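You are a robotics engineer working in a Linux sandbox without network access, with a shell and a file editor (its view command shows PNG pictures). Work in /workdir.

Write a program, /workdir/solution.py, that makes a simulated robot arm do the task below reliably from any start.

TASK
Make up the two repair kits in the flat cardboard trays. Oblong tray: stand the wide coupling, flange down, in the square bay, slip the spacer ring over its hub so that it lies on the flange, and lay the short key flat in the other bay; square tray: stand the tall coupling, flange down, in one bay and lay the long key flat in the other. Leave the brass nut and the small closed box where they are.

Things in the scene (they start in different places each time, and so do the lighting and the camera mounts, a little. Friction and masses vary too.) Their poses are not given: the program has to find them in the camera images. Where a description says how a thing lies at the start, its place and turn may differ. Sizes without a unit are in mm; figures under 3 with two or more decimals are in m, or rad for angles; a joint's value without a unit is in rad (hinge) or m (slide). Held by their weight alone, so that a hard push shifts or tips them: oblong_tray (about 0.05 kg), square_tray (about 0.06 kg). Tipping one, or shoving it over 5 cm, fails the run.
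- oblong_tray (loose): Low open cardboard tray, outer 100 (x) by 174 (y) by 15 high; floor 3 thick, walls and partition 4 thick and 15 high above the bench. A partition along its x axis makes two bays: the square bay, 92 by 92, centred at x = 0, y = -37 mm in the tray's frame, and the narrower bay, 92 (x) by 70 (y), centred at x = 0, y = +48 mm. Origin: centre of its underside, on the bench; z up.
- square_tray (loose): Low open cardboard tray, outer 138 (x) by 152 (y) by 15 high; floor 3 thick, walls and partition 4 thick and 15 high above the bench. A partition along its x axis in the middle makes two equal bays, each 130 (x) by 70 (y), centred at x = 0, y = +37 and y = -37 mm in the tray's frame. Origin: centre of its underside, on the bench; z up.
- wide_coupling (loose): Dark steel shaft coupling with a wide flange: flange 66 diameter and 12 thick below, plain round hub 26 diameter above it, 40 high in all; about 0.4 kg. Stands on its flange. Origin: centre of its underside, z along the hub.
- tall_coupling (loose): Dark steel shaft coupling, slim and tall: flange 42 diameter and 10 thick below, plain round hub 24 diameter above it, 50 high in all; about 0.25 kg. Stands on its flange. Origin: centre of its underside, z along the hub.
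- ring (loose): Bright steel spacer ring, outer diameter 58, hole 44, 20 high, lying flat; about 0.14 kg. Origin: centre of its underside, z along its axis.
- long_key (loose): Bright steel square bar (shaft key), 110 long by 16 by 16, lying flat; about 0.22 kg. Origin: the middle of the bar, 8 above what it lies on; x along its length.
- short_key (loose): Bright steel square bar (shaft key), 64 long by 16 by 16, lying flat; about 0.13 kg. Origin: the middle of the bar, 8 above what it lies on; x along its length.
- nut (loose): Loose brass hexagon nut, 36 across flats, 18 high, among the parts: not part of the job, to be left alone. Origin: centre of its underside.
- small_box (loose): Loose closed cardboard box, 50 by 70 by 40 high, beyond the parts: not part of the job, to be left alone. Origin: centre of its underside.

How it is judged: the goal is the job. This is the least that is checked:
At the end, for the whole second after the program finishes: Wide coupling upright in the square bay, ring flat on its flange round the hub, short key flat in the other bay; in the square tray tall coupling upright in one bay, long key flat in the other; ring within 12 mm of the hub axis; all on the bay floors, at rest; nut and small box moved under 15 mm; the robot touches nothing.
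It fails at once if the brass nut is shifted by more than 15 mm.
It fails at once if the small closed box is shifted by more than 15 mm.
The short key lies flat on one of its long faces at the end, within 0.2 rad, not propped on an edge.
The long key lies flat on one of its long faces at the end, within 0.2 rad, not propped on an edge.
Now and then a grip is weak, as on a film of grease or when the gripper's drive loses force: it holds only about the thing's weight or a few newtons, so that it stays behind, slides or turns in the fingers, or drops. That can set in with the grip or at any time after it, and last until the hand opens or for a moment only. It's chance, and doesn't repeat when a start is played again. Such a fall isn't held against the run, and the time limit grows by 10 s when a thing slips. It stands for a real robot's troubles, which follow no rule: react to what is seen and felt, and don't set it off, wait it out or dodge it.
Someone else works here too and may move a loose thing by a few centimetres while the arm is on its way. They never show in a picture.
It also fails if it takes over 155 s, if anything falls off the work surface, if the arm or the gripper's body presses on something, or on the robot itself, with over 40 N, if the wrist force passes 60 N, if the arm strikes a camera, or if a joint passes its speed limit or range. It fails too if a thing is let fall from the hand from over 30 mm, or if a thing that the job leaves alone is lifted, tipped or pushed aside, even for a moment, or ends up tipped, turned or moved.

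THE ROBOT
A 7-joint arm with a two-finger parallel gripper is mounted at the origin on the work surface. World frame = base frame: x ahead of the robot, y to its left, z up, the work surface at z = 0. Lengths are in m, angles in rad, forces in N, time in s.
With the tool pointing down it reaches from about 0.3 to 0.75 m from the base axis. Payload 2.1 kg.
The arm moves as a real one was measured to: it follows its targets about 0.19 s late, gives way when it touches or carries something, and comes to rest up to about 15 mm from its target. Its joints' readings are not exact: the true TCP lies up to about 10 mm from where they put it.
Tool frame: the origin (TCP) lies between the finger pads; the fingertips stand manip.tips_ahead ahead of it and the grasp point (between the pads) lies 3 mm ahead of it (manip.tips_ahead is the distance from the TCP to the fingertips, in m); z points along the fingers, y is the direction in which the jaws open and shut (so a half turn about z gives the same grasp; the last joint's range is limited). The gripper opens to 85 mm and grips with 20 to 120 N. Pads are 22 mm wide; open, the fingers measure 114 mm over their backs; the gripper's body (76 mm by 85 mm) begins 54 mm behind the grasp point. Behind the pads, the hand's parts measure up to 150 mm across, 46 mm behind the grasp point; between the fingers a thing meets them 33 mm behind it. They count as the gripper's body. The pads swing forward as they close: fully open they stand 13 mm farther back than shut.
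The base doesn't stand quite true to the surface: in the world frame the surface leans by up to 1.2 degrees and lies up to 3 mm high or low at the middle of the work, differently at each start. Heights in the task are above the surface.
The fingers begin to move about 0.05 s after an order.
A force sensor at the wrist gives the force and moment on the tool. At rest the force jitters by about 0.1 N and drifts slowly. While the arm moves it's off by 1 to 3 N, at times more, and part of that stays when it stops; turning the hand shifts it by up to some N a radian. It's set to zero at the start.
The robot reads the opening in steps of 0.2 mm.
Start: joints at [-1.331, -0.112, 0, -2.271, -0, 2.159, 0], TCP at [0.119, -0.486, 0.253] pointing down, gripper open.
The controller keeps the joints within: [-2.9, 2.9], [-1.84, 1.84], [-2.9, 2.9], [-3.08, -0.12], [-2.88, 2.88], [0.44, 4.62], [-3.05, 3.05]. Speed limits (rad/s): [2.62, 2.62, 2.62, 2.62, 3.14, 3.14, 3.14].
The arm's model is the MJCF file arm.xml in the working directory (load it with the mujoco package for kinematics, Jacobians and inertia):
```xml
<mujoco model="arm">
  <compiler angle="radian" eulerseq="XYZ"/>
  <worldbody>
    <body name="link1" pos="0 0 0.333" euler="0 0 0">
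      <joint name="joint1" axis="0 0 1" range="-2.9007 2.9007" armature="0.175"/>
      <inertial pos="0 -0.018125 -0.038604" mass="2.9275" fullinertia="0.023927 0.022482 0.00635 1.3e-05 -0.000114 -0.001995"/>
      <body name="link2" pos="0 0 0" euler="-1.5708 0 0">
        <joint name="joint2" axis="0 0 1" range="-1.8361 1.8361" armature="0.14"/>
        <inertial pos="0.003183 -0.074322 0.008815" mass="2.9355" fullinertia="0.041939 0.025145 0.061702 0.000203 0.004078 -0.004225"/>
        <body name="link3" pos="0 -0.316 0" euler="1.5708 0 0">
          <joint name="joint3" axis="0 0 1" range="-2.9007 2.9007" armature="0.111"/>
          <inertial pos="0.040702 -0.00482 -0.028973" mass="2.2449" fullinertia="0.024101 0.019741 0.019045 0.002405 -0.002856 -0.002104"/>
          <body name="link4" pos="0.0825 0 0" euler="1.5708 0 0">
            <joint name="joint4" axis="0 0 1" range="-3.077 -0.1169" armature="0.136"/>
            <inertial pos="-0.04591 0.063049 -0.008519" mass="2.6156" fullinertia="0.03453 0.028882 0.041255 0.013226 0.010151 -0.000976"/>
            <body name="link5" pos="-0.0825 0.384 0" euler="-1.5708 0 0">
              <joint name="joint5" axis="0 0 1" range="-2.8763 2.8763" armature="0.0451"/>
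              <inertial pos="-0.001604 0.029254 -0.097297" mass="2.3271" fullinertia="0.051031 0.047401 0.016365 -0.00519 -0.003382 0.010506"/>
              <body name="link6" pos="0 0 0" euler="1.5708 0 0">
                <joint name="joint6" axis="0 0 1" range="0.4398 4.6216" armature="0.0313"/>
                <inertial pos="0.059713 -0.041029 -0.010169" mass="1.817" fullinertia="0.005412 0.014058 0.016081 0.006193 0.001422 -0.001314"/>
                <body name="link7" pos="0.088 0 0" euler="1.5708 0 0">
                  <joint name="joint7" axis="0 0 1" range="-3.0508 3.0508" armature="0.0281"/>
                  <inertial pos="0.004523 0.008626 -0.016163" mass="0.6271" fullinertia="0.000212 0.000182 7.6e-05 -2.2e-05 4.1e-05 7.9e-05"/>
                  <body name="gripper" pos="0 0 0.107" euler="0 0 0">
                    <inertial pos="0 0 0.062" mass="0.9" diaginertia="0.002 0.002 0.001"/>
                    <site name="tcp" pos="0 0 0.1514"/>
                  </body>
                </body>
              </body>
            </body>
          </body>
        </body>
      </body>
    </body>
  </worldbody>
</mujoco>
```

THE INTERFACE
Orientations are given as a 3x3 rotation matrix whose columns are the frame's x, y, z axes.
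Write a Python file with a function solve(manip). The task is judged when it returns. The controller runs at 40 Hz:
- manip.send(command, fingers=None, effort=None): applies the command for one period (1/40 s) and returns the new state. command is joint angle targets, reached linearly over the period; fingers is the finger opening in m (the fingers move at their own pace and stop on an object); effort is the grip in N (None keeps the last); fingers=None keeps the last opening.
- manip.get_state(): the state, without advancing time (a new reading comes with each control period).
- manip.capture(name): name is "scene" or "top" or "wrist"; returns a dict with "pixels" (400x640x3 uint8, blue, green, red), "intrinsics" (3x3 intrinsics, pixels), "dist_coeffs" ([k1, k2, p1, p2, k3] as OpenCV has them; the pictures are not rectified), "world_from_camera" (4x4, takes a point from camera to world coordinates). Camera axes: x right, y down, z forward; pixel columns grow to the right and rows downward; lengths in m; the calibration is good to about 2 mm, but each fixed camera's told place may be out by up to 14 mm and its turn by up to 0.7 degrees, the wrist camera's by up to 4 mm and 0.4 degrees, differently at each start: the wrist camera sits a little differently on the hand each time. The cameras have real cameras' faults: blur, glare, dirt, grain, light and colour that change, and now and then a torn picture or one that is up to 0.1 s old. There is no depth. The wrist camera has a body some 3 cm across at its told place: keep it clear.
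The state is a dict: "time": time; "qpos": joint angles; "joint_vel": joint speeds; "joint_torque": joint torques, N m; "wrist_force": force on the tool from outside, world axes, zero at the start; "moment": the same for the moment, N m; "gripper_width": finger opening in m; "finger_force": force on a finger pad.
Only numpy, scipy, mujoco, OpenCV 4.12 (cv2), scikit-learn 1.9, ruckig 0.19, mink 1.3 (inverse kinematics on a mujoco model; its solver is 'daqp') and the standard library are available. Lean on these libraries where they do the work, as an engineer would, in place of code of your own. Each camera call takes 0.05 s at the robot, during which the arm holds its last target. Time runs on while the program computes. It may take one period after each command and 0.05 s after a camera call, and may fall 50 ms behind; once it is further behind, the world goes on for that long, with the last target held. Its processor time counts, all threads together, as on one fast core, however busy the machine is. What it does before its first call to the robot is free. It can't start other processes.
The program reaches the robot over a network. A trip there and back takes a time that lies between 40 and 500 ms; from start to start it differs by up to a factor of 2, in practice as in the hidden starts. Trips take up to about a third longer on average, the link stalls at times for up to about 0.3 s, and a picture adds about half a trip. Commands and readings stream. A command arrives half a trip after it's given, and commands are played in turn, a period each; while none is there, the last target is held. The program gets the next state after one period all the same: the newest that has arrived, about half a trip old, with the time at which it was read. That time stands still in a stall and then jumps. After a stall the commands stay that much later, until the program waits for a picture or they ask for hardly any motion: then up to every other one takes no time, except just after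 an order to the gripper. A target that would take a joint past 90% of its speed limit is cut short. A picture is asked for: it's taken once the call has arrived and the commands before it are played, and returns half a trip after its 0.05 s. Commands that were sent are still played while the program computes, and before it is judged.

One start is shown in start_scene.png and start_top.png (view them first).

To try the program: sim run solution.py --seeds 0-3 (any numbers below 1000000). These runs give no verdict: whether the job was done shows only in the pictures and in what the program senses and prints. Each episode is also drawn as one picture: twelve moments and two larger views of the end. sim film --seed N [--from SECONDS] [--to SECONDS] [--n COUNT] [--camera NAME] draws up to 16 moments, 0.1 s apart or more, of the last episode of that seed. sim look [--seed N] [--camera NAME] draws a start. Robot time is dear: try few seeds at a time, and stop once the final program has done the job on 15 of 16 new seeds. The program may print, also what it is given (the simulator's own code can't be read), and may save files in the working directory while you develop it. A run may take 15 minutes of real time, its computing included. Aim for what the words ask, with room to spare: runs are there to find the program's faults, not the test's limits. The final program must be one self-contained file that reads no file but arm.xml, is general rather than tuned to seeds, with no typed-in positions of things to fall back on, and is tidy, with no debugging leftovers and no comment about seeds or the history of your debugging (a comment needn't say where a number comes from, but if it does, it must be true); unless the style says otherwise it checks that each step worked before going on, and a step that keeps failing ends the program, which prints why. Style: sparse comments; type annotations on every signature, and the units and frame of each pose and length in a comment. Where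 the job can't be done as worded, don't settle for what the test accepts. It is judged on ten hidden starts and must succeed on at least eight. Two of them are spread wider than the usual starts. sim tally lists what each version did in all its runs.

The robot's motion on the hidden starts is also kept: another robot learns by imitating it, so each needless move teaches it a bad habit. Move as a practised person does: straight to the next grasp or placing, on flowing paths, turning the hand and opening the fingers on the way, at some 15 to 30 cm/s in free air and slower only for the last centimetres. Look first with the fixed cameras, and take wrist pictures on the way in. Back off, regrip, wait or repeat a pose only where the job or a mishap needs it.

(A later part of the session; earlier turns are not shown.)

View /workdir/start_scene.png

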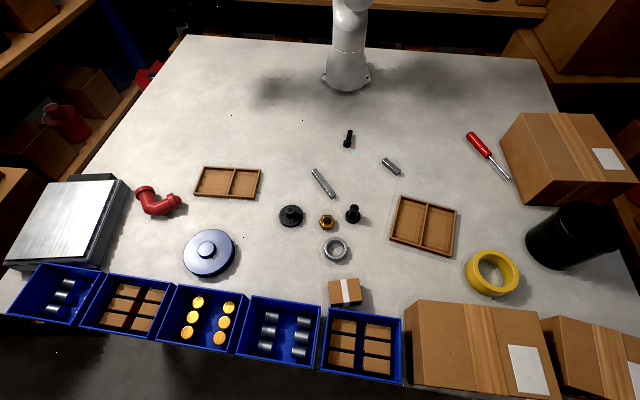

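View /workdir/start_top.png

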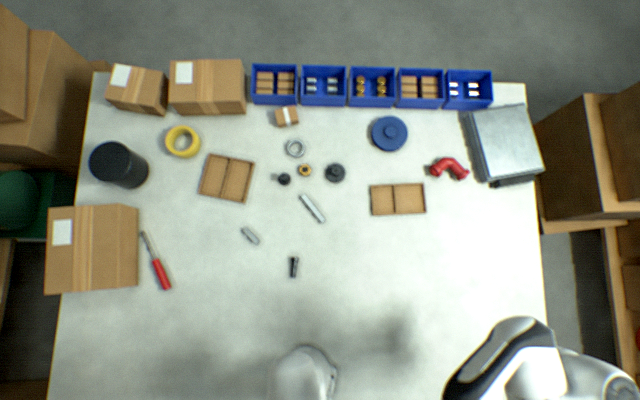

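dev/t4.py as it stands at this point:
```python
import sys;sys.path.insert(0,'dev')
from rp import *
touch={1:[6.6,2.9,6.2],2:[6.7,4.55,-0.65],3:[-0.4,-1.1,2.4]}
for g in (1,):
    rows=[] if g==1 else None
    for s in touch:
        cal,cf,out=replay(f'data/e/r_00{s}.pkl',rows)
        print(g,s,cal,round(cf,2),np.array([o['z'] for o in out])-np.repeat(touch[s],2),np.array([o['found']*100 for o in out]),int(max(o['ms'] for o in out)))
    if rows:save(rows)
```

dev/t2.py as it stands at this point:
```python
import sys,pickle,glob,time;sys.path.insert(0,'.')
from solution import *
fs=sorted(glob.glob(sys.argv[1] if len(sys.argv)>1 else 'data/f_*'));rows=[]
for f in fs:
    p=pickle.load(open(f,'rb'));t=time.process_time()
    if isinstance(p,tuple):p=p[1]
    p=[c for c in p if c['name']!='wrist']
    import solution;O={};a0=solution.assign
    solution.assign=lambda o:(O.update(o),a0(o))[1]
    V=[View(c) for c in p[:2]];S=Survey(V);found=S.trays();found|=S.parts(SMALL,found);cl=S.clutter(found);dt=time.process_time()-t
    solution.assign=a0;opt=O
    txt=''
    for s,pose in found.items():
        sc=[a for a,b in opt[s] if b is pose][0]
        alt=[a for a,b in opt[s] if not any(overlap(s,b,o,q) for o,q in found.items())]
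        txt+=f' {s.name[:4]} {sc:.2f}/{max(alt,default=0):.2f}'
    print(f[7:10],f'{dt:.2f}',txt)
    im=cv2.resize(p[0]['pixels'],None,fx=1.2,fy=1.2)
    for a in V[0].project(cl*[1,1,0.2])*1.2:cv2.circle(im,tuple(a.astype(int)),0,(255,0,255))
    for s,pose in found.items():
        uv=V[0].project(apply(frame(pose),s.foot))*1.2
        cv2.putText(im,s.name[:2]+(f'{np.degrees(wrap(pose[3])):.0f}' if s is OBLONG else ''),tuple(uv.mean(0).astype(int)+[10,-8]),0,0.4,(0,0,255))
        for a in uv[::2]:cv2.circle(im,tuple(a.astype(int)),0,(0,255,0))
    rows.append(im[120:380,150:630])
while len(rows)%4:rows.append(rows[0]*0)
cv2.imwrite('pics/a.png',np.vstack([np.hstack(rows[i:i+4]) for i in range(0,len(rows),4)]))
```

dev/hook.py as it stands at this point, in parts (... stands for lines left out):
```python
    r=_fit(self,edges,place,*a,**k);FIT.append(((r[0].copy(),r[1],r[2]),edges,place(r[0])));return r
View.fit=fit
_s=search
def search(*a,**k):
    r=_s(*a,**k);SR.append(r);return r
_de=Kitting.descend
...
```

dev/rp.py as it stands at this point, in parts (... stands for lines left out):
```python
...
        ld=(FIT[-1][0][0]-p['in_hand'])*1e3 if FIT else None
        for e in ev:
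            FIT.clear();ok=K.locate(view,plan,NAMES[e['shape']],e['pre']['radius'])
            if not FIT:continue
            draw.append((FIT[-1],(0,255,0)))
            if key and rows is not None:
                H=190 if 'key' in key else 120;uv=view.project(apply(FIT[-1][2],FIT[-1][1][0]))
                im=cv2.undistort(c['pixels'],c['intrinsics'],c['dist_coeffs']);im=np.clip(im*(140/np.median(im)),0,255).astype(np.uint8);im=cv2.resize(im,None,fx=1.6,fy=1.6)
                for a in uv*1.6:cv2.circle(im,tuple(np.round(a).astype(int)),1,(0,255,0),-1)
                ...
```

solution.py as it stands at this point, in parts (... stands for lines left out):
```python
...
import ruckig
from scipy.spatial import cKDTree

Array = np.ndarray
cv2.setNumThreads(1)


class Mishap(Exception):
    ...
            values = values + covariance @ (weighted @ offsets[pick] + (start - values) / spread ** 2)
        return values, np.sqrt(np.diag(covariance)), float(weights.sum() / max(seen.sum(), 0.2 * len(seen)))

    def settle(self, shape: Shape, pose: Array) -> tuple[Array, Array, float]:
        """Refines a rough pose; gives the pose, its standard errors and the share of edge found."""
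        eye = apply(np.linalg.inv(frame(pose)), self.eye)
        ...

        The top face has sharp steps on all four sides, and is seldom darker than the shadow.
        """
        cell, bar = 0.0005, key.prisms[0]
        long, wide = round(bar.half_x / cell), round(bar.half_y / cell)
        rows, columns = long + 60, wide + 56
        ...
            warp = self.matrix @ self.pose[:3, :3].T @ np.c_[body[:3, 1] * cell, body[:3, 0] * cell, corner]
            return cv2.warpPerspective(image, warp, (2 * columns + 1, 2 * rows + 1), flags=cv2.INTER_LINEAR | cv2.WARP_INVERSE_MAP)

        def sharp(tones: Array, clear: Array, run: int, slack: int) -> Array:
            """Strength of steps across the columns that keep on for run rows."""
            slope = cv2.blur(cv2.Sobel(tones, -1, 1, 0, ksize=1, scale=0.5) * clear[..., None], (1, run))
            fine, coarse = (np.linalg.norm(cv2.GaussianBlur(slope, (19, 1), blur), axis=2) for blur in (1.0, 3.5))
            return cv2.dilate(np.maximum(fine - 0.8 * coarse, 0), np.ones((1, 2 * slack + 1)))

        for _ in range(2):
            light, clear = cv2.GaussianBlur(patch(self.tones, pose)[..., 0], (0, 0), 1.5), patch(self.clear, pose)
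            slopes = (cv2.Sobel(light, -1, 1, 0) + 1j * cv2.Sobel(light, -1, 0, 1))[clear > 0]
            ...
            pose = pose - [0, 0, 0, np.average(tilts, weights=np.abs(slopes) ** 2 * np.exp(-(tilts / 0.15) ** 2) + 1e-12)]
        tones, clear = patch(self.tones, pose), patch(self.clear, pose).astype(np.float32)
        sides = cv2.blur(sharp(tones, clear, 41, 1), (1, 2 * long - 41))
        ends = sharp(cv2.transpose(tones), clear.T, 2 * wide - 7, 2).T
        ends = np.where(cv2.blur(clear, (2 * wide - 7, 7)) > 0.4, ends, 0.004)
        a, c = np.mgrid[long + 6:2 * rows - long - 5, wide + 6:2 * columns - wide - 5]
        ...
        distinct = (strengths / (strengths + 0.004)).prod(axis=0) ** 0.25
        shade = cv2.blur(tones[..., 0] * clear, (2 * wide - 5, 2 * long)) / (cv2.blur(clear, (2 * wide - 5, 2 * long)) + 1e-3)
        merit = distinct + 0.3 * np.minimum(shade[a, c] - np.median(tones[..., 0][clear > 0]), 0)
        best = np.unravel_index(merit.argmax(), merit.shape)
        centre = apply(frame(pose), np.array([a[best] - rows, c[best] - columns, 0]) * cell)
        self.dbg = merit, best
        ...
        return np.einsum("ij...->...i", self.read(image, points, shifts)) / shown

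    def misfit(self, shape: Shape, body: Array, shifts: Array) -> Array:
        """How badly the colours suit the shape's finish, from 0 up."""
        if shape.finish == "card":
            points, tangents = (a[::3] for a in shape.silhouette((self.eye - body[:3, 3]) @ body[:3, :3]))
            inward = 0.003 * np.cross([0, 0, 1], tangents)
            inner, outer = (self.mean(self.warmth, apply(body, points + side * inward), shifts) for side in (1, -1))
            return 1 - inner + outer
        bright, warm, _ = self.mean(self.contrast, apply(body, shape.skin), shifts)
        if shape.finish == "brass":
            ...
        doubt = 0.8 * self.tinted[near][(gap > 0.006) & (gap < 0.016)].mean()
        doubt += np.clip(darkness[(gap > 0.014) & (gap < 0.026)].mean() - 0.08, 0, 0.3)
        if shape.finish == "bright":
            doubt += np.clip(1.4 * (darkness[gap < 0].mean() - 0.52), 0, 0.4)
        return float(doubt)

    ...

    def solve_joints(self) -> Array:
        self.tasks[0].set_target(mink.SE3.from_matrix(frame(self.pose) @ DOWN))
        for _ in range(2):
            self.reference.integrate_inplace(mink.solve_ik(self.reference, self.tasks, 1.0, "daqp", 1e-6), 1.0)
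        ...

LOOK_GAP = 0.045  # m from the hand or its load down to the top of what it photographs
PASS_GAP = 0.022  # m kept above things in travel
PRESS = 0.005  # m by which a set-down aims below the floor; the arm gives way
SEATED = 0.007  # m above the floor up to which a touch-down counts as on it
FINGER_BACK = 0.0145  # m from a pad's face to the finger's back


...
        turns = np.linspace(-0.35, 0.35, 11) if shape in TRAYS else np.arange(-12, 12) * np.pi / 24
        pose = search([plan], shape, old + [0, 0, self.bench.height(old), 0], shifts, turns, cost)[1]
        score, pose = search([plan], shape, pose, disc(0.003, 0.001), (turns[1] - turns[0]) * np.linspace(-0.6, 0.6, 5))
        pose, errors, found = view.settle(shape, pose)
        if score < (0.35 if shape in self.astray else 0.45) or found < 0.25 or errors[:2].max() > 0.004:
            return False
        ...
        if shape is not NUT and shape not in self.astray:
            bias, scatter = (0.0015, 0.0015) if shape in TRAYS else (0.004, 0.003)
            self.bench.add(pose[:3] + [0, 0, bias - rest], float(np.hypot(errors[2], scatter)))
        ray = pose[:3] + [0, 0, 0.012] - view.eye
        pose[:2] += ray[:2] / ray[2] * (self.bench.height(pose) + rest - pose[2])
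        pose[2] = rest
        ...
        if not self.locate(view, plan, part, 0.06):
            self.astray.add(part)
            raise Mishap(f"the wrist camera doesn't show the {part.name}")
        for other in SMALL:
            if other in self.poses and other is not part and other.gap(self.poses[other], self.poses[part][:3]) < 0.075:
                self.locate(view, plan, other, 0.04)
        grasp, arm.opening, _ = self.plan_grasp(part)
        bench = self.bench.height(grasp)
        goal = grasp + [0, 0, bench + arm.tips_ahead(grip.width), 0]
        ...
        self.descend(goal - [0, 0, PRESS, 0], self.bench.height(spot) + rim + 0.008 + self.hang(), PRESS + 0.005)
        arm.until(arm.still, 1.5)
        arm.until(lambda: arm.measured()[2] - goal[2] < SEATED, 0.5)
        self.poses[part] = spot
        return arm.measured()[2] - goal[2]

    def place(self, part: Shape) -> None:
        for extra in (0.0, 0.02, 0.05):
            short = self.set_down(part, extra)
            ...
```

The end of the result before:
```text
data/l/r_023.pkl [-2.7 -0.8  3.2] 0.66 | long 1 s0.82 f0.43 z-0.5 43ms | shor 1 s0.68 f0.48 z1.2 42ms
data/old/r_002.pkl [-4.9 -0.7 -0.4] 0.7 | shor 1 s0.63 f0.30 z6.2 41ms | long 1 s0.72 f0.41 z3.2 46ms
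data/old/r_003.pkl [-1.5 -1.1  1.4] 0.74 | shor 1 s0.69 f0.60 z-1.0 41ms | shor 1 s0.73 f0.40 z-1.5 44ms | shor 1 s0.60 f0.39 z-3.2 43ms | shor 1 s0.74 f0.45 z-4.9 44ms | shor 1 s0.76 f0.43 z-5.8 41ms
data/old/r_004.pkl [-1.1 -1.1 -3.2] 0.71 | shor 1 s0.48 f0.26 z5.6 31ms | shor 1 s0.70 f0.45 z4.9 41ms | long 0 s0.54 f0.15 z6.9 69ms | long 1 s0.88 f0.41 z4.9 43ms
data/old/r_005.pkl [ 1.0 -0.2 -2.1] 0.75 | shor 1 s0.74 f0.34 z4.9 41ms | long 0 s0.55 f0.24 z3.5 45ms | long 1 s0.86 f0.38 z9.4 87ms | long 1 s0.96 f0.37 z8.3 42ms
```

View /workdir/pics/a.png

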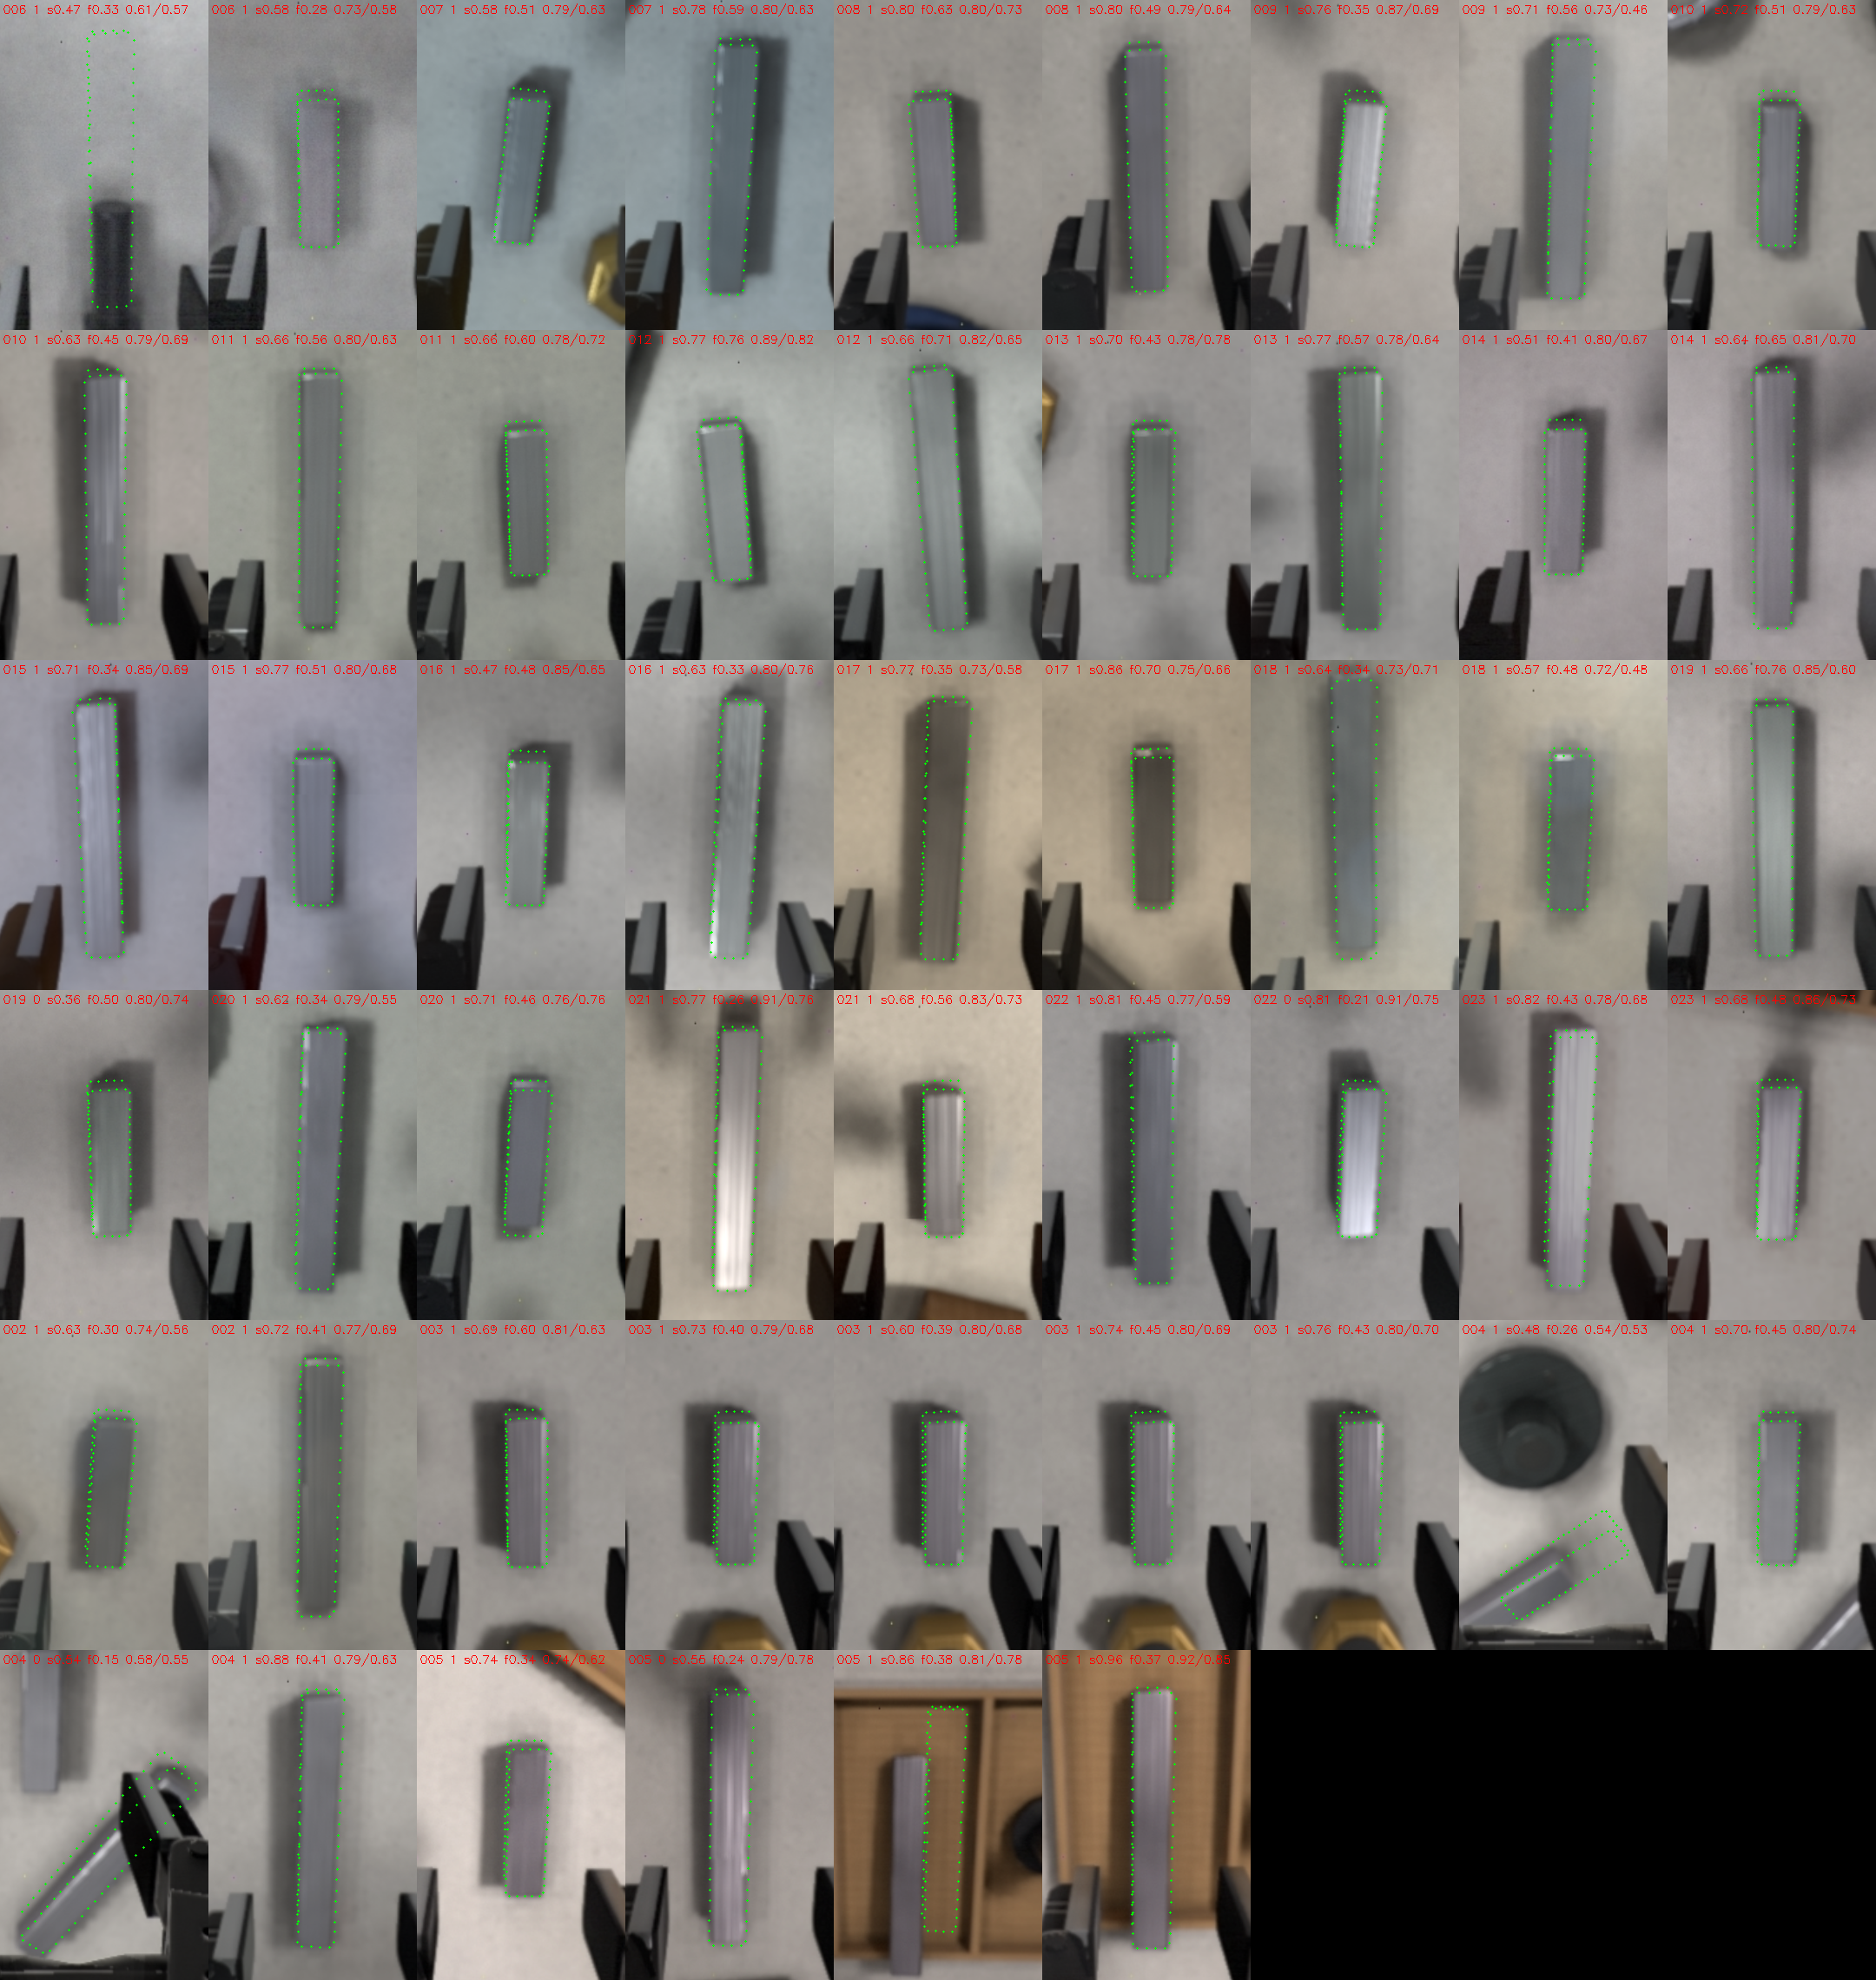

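```bash
cd /workdir; cat > /tmp/e2.py <<'E'
exec(open('dev/ed.py').read())
span("    def settle(","        cell, bar = ",'''    def settle(self, shape: Shape, pose: Array, level: bool) -> tuple[Array, float] | None:
        """Refines a rough pose; gives it with its height's standard error (m), or None if it fits badly.

        level says that the thing is known to lie flat at about the given height.
        """
        eye = apply(np.linalg.inv(frame(pose)), self.eye)
        spread = np.array([0.01, 0.01, 0.008, 0.1 if shape.period else 1e-4])
        if shape in TRAYS:
            pose, errors, found = self.fit(shape.silhouette(eye), frame, pose, spread, (10, 8, 5, 3, 2), warm=True)
            return (pose, errors[2]) if found > 0.35 else None
        if shape.period:
            pose, distinct = self.top_face(shape, pose, 2 if level else 5)
            return (pose, np.inf) if distinct > 0.62 else None
        edges, shifts = shape.edges(eye, 50), disc(0.010, 0.005)
        starts = pose + np.c_[shifts, np.zeros((len(shifts), 2))]
        pose = max((self.fit(edges, frame, start, spread, (4, 3, 2)) for start in starts), key=lambda f: f[2])[0]
        pose, errors, found = self.fit(edges, frame, pose, spread, (2, 1.5, 1.5))
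        return (pose, errors[2]) if found > 0.18 else None

    def shows(self, points: Array) -> float:
        """The share of points (m, world) that are in clear view."""
        return float(sample(self.clear, *self.project(points).T[:, None]).mean())

    def top_face(self, key: Shape, pose: Array, slack: int) -> tuple[Array, float]:
        """Tells a key from its shadow near a rough pose; gives the pose and how distinct (0 to 1) the face is.

        The top face has sharp steps on all four sides, is grey, and is seldom darker than the shadow.
        Its ends may be off by slack half millimetres.
        """
''')
rep('''        def sharp(tones: Array, clear: Array, run: int, slack: int) -> Array:
            """Strength of steps across the columns that keep on for run rows."""''','''        def sharp(tones: Array, clear: Array, run: int, play: int) -> Array:
            """Strength (0 to 1) of steps across the columns that keep on for run rows."""''')
span("            return cv2.dilate(np.maximum(fine","        for _ in range(2):",'''            strength = cv2.dilate(np.maximum(fine - 0.8 * coarse, 0), np.ones((1, 2 * play + 1)))
            return np.where(cv2.blur(clear, (7, run)) > 0.4, strength / (strength + 0.004), 0.5)

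''')
span("        ends = sharp(cv2","        best = np.unravel_index(merit",'''        ends = sharp(cv2.transpose(tones), clear.T, 2 * wide - 7, slack).T
        a, c = np.mgrid[long + 6:2 * rows - long - 5, wide + 6:2 * columns - wide - 5]
        distinct = (sides[a, c - wide] * sides[a, c + wide] * ends[a - long, c] * ends[a + long, c] + 1e-9) ** 0.25
        face = (2 * wide - 5, 2 * long)
        shade, warm, _ = (cv2.blur(tones * clear[..., None], face)[a, c] / (cv2.blur(clear, face)[a, c, None] + 1e-3)).transpose(2, 0, 1)
        merit = distinct + 0.3 * np.minimum(shade - np.median(tones[..., 0][clear > 0]), 0) - np.maximum(warm - warm.min() - 0.1, 0)
''')
rep("            return 1 - inner + outer","            return 2.5 * (0.7 - inner + outer)")
rep('"""How badly the colours suit the shape\'s finish, from 0 up."""','"""How badly the colours suit the shape\'s finish; about 0 if they do."""')
span("        pose, errors, found = view.settle","        ray = pose",'''        level = shape not in self.astray
        settled = view.settle(shape, pose, level) if score > (0.3 if shape.period else 0.4) else None
        if settled is None:
            return False
        pose, error = settled
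        rest = old[2] if level else self.rest_height(shape, pose)
        if level and shape in DEPTH_ERRORS:
            bias, scatter = DEPTH_ERRORS[shape]
            self.bench.add(pose[:3] - [0, 0, bias + rest], float(np.hypot(error, scatter)))
''')
rep("FINGER_BACK = ","""# Bias and scatter (m) of heights judged from apparent size; rounded rims make the parts look small.
DEPTH_ERRORS = {OBLONG: (-0.0015, 0.0015), SQUARE: (-0.0015, 0.0015), WIDE: (-0.004, 0.003), RING: (-0.002, 0.004),
                TALL: (-0.006, 0.004)}
FINGER_BACK = """)
rep("PRESS = 0.005","PRESS = 0.007")
span("        for other in SMALL:\n            if other in self.poses and","        grasp, arm.opening",'''        for other in self.poses.keys() & set(SMALL) - {part}:
            near = other.gap(self.poses[other], self.poses[part][:3]) < 0.075
            if near and view.shows(apply(frame(self.poses[other]), other.crest)) > 0.8:
                self.locate(view, plan, other, 0.04)
''')
rep("        self.poses[part] = spot\n        return arm.measured()[2] - goal[2]","        return arm.measured()[2] - goal[2]")
span("    def place(self, part","    def kit(",'''    def put_back(self, part: Shape) -> None:
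        source = np.r_[self.poses[part][:3], self.arm.pose[3]]
        self.approach(np.r_[self.hand_pose(source)[:2], source[2] + LOOK_GAP, source[3]], 0.0)
        self.descend(self.hand_pose(source), self.arm.pose[2], 0.01)
        self.let_go()

    def place(self, part: Shape) -> None:
        source, tray = self.poses[part], self.bays[part][0]
        short = self.set_down(part, 0.0)
        if short > BLOCKED:
            short = self.set_down(part, 0.04)
        if short > BLOCKED:
            self.put_back(part)
            raise Mishap(f"the {part.name} didn't get down into the {tray.name}")
        self.let_go()
        self.poses[part] = self.plan_release(part, self.arm.pose[3])
        if short > SEATED:
            self.astray.add(part)
            raise Mishap(f"the {part.name} touched down {short * 1000:.0f} mm high")
        if short > 0.004 - PRESS and source[2] == 0:
            self.bench.add(np.r_[source[:2], self.bench.height(source) - short], 0.003)

''')
rep("# Bias and scatter","BLOCKED = 0.022  # m above the floor from which the part isn't let go\n# Bias and scatter")
rep('''            doubt += np.clip(1.4 * (darkness[gap < 0].mean() - 0.52), 0, 0.4)''','''            if DBG:print(f'[{shape.name[0]} {pose[0]:.2f} {cv2.blur(self.darkness, (5, 5))[near][gap < 0].max():.2f}]',end='')
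            doubt += np.clip(1.6 * (cv2.blur(self.darkness, (5, 5))[near][gap < 0].max() - 0.6), 0, 0.4)''')
rep("Array = np.ndarray\n","Array = np.ndarray\nDBG=0\n")
done()
E
python /tmp/e2.py
python - <<'E'
s=open('/workdir/dev/hook.py').read()
s=s.replace("def search(*a,**k):","""_tf=View.top_face
def tf(self,key,pose,*a):
    r=_tf(self,key,pose,*a);FIT.append(((r[0].copy(),np.zeros(4),r[1]),key.edges(apply(np.linalg.inv(frame(r[0])),self.eye),50),frame(r[0])));return r
View.top_face=tf
def search(*a,**k):""")
s=s.replace("    if FIT:\n","    if not FIT:\n        print(f'{now():5.1f} {shape.name[:6]:6} low score {SR[-1][0]:.2f}');p_=SR[-1][1];EV.append(dict(kind='loc',shape=shape.name,pic=len(R.pics)-1,uv=view.project(apply(frame(p_),shape.crest)),clear=np.packbits(view.clear),ok=r,score=SR[-1][0],found=0,pre=pre,pose=p_))\n    if FIT:\n")
open('/workdir/dev/hook.py','w').write(s)
s=open('/workdir/dev/rp.py').read()
s=s.replace("SR=[];_s","""_tf=View.top_face
def tf(self,key,pose,*a):
    r=_tf(self,key,pose,*a);FIT.append(((r[0].copy(),np.zeros(4),r[1]),key.edges(apply(np.linalg.inv(frame(r[0])),self.eye),50),frame(r[0])));return r
View.top_face=tf
SR=[];_s""")
open('/workdir/dev/rp.py','w').write(s)
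E
export OMP_NUM_THREADS=1; python dev/t4.py; python dev/rp.py tray data/old/* | cut -c 30-; python dev/rp.py wide data/l/r_021.pkl
sed -i 's/^fs=/import solution;solution.DBG=len(sys.argv)>2\nfs=/' dev/t2.py; python dev/t2.py 'data/f_*' 1 | sed 's/\] *\([0-9]\{3\}\) /]\n\1 /' | head -14;  python dev/t2.py 'data/l/*'
python dev/rp.py key data/l/* data/old/r_00[2-5].pkl >/dev/null
```

View /workdir/pics/a.png

```text
1 1 [-3.4 -3.8  0.5] 0.7 [-1.4 -1.4 -4.7 -5.7 -0.8 -1.0] [73.7 70.1 48.6 47.5 76.5 77.4] 47
1 2 [-4.9 -0.7 -0.4] 0.7 [-22.8 -21.2  -5.4  -5.0  -1.0  -1.1] [69.4 69.5 51.6 49.2 68.7 69.2] 43
1 3 [-1.5 -1.1  1.4] 0.74 [-4.9 -2.1 -3.1 -3.4 -2.0 -2.6] [70.4 70.5 57.6 55.6 66.1 61.8] 43
  0.9] 0.69 | oblo 1 s0.49 f0.73 z10.8 50ms | oblo 1 s0.52 f0.74 z10.9 46ms | oblo 1 s0.53 f0.66 z7.4 45ms | squa 1 s0.90 f0.76 z2.8 48ms | squa 1 s0.85 f0.75 z4.7 50ms
  0.5] 0.7 | oblo 1 s0.82 f0.74 z5.2 51ms | oblo 1 s0.81 f0.70 z5.2 47ms | squa 1 s0.66 f0.77 z5.4 55ms | squa 1 s0.69 f0.77 z5.2 50ms
 -0.4] 0.7 | oblo 1 s0.56 f0.69 z7.5 48ms | oblo 1 s0.66 f0.70 z8.4 47ms | oblo 1 s0.72 f0.68 z5.0 46ms | squa 1 s0.74 f0.74 z-2.3 47ms | squa 1 s0.80 f0.68 z-1.8 48ms
  1.4] 0.74 | oblo 1 s0.74 f0.72 z-1.3 48ms | oblo 1 s0.69 f0.69 z-4.2 48ms
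 -3.2] 0.71 | oblo 1 s0.94 f0.73 z5.4 46ms | oblo 1 s0.90 f0.71 z5.4 47ms | oblo 1 s0.86 f0.64 z6.4 46ms | squa 1 s0.86 f0.73 z5.9 46ms | squa 1 s0.90 f0.72 z5.8 49ms
 -2.1] 0.75 | oblo 1 s0.92 f0.77 z-2.8 46ms | oblo 1 s0.96 f0.75 z-3.0 46ms | oblo 1 s0.99 f0.72 z-1.3 47ms | squa 1 s0.95 f0.78 z6.8 49ms | squa 1 s0.91 f0.72 z7.7 49ms | squa 1 s0.90 f0.76 z7.7 33ms | squa 1 s0.87 f0.68 z7.3 51ms
data/l/r_021.pkl [-0.5 -1.1  0.7] 0.75 | wide 1 s0.67 f0.48 z-2.9 53ms
[r 0.69 0.56][r 0.69 0.94][r 0.53 0.77][r 0.70 0.74][s 0.78 0.51][s 0.69 0.40][s 0.58 0.43][s 0.59 0.38][s 0.52 0.37][s 0.34 1.01][s 0.73 0.56][s 0.33 0.63][s 0.51 0.42][s 0.63 0.77][l 0.59 0.43][l 0.51 0.42][l 0.38 0.63][l 0.78 0.52][l 0.47 0.51][l 0.56 0.86][l 0.77 0.34][l 0.73 0.54][l 0.55 0.67][l 0.69 0.59]
000 0.86  oblo 0.37/-0.04 squa 0.72/-0.07 wide 0.74/-0.65 ring 0.64/-0.97 shor 0.63/0.19 tall 0.75/0.27 long 0.53/0.29 nut 0.76/0.08
[r 0.52 0.60][r 0.58 1.03][r 0.50 1.11][s 0.66 0.47][s 0.58 0.40][s 0.78 0.61][s 0.63 0.45][s 0.78 0.59][s 0.27 0.47][s 0.36 0.58][s 0.37 0.69][s 0.61 0.85][s 0.75 0.88][l 0.61 0.45][l 0.38 0.83][l 0.68 0.47][l 0.46 0.78][l 0.79 0.59][l 0.25 0.47][l 0.76 0.62][l 0.46 0.78][l 0.51 0.68][l 0.33 0.52]
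001 0.89  oblo 0.85/0.15 squa 0.83/0.08 wide 0.84/0.00 ring 0.63/0.00 shor 0.66/0.14 tall 0.69/0.00 long 0.71/0.14 nut 0.82/0.05
[r 0.59 0.63][r 0.56 1.02][r 0.72 1.27][s 0.56 0.44][s 0.60 0.49][s 0.55 0.42][s 0.36 0.92][s 0.66 0.70][s 0.39 0.35][s 0.54 0.46][s 0.49 0.44][s 0.49 0.50][s 0.46 0.42][l 0.55 0.44][l 0.61 0.49][l 0.54 0.45][l 0.59 0.49][l 0.55 0.44][l 0.44 0.42][l 0.62 0.44]
002 0.80  oblo 0.72/-0.04 squa 0.79/-0.28 wide 0.72/0.00 ring 0.53/0.00 shor 0.61/0.11 tall 0.65/0.00 long 0.62/0.19 nut 0.79/-0.11
[r 0.66 0.71][r 0.56 1.01][r 0.62 1.19][r 0.57 1.01][s 0.79 0.59][s 0.48 0.53][s 0.68 0.54][s 0.70 0.54][s 0.30 1.15][s 0.79 0.71][s 0.78 0.46][s 0.70 0.54][s 0.61 0.68][s 0.62 0.61][l 0.69 0.54][l 0.55 0.88][l 0.76 0.43][l 0.74 0.33][l 0.61 0.74][l 0.25 0.59][l 0.56 0.47][l 0.50 0.61][l 0.49 0.65][l 0.77 0.59]
003 1.04  oblo 0.92/0.00 squa 0.79/-0.00 wide 0.67/0.00 ring 0.47/0.00 shor 0.58/0.17 tall 0.59/0.24 long 0.65/0.28 nut 0.83/0.00
[r 0.47 0.41][r 0.55 0.85][r 0.65 1.19][r 0.66 0.48][s 0.65 0.31][s 0.78 0.55][s 0.70 0.34][s 0.68 0.34][s 0.70 0.34][s 0.62 0.73][s 0.50 0.57][s 0.47 0.59][s 0.35 0.51][s 0.69 0.33][l 0.69 0.34][l 0.69 0.34][l 0.36 0.65][l 0.62 0.64][l 0.49 0.63][l 0.63 0.61][l 0.65 0.31][l 0.55 0.60][l 0.78 0.56][l 0.29 0.97]
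004 1.12  oblo 0.59/0.06 squa 0.69/0.05 wide 0.74/0.00 ring 0.62/-0.65 shor 0.60/0.17 tall 0.77/0.00 long 0.61/0.04 nut 0.83/-0.03
[r 0.59 0.58][r 0.52 0.96][s 0.69 0.56][s 0.78 0.62][s 0.49 0.46][s 0.47 0.54][s 0.79 0.57][s 0.50 0.49][s 0.35 0.66][s 0.50 0.54][s 0.63 0.48][s 0.70 0.48][l 0.48 0.54][l 0.50 0.50][l 0.50 0.50][l 0.78 0.57][l 0.79 0.62][l 0.61 0.38][l 0.67 0.69][l 0.72 0.54][l 0.45 0.43][l 0.24 0.59]
005 0.78  oblo 0.75/-0.13 squa 0.59/-0.16 wide 0.81/0.00 ring 0.59/0.00 shor 0.59/0.12 tall 0.78/0.00 long 0.60/0.19 nut 0.85/0.13
[r 0.58 0.35][r 0.59 0.79][r 0.52 0.99][s 0.66 0.26][s 0.31 0.80][s 0.37 0.49][s 0.42 0.23][s 0.78 0.57][s 0.57 0.51][s 0.56 0.55][s 0.71 0.52][s 0.57 0.44][s 0.43 0.26][l 0.44 0.26][l 0.57 0.48][l 0.25 0.48][l 0.56 0.55][l 0.37 0.60][l 0.28 0.61]
006 0.73  oblo 0.74/0.03 squa 0.68/0.03 wide 0.77/0.00 ring 0.44/0.00 shor 0.45/0.42 tall 0.73/0.00 long 0.42/0.01 nut 0.77/0.06
r_0 0.75  oblo 0.73/0.03 squa 0.65/0.02 wide 0.75/0.00 ring 0.43/0.00 shor 0.45/0.16 tall 0.72/0.00 long 0.39/0.01 nut 0.76/0.03
r_0 0.95  oblo 0.77/-0.12 squa 0.56/-0.18 wide 0.76/0.00 ring 0.58/0.00 shor 0.50/0.26 tall 0.76/0.00 long 0.70/0.15 nut 0.83/-0.50
r_0 1.00  oblo 0.92/0.13 squa 0.87/0.11 wide 0.84/0.00 ring 0.56/-0.62 shor 0.53/0.11 tall 0.79/0.19 long 0.61/0.07 nut 0.85/0.00
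r_0 0.79  oblo 0.73/-0.09 squa 0.60/-0.14 wide 0.69/0.00 ring 0.60/-0.89 shor 0.55/0.26 tall 0.76/0.00 long 0.64/0.28 nut 0.79/0.15
r_0 0.87  oblo 0.63/0.09 squa 0.81/0.05 wide 0.81/0.06 ring 0.64/0.00 shor 0.67/0.17 tall 0.77/0.00 long 0.59/0.16 nut 0.81/0.08
r_0 0.95  oblo 0.51/0.04 squa 0.61/0.03 wide 0.81/0.00 ring 0.52/0.00 shor 0.59/0.10 tall 0.80/0.00 long 0.63/0.31 nut 0.88/-0.15
r_0 0.87  oblo 0.84/0.09 squa 0.86/0.08 wide 0.84/0.00 ring 0.59/0.00 shor 0.57/0.17 tall 0.73/0.28 long 0.58/-0.00 nut 0.79/0.24
r_0 0.82  oblo 0.78/-0.14 squa 0.62/-0.16 wide 0.74/0.00 ring 0.61/-0.68 shor 0.58/0.10 tall 0.74/0.32 long 0.62/0.10 nut 0.82/0.01
r_0 0.89  oblo 0.65/-0.02 squa 0.74/-0.03 wide 0.77/0.00 ring 0.61/0.00 shor 0.62/0.09 tall 0.77/0.00 long 0.64/-0.04 nut 0.82/0.02
r_0 0.84  oblo 0.78/0.12 squa 0.84/0.06 wide 0.76/0.00 ring 0.61/-0.78 shor 0.67/0.16 tall 0.75/0.00 long 0.71/-0.02 nut 0.86/0.07
r_0 0.82  oblo 0.74/0.09 squa 0.81/0.03 wide 0.76/0.00 ring 0.60/-0.68 shor 0.59/0.12 tall 0.73/0.25 long 0.56/0.06 nut 0.79/0.04
r_0 0.94  oblo 0.81/0.11 squa 0.88/0.02 wide 0.87/0.14 ring 0.61/-0.56 shor 0.69/0.20 tall 0.74/0.00 long 0.62/0.27 nut 0.80/0.15
r_0 0.97  oblo 0.59/0.02 squa 0.77/0.03 wide 0.78/0.00 ring 0.58/0.00 shor 0.56/-0.05 tall 0.76/0.00 long 0.50/0.01 nut 0.84/-0.21
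r_0 0.95  oblo 0.84/0.03 squa 0.85/0.03 wide 0.81/-0.63 ring 0.57/-0.59 shor 0.58/0.18 tall 0.75/0.30 long 0.68/0.06 nut 0.83/0.19
r_0 1.15  oblo 0.57/-0.22 squa 0.36/-0.24 wide 0.82/-0.64 ring 0.59/0.00 shor 0.69/0.08 tall 0.77/0.00 long 0.52/0.26 nut 0.87/-0.14
r_0 0.92  oblo 0.73/0.01 squa 0.64/-0.00 wide 0.75/-0.14 ring 0.67/-0.54 shor 0.70/0.18 tall 0.74/-0.18 long 0.74/0.11 nut 0.72/0.03
r_0 1.06  oblo 0.76/0.07 squa 0.76/0.05 wide 0.64/0.00 ring 0.62/0.00 shor 0.55/0.45 tall 0.62/0.00 long 0.75/0.49 nut 0.85/-0.27
r_0 1.06  oblo 0.68/0.00 squa 0.67/0.01 wide 0.80/-0.13 ring 0.37/-0.68 shor 0.34/0.01 tall 0.75/0.00 long 0.68/0.11 nut 0.80/0.03
```

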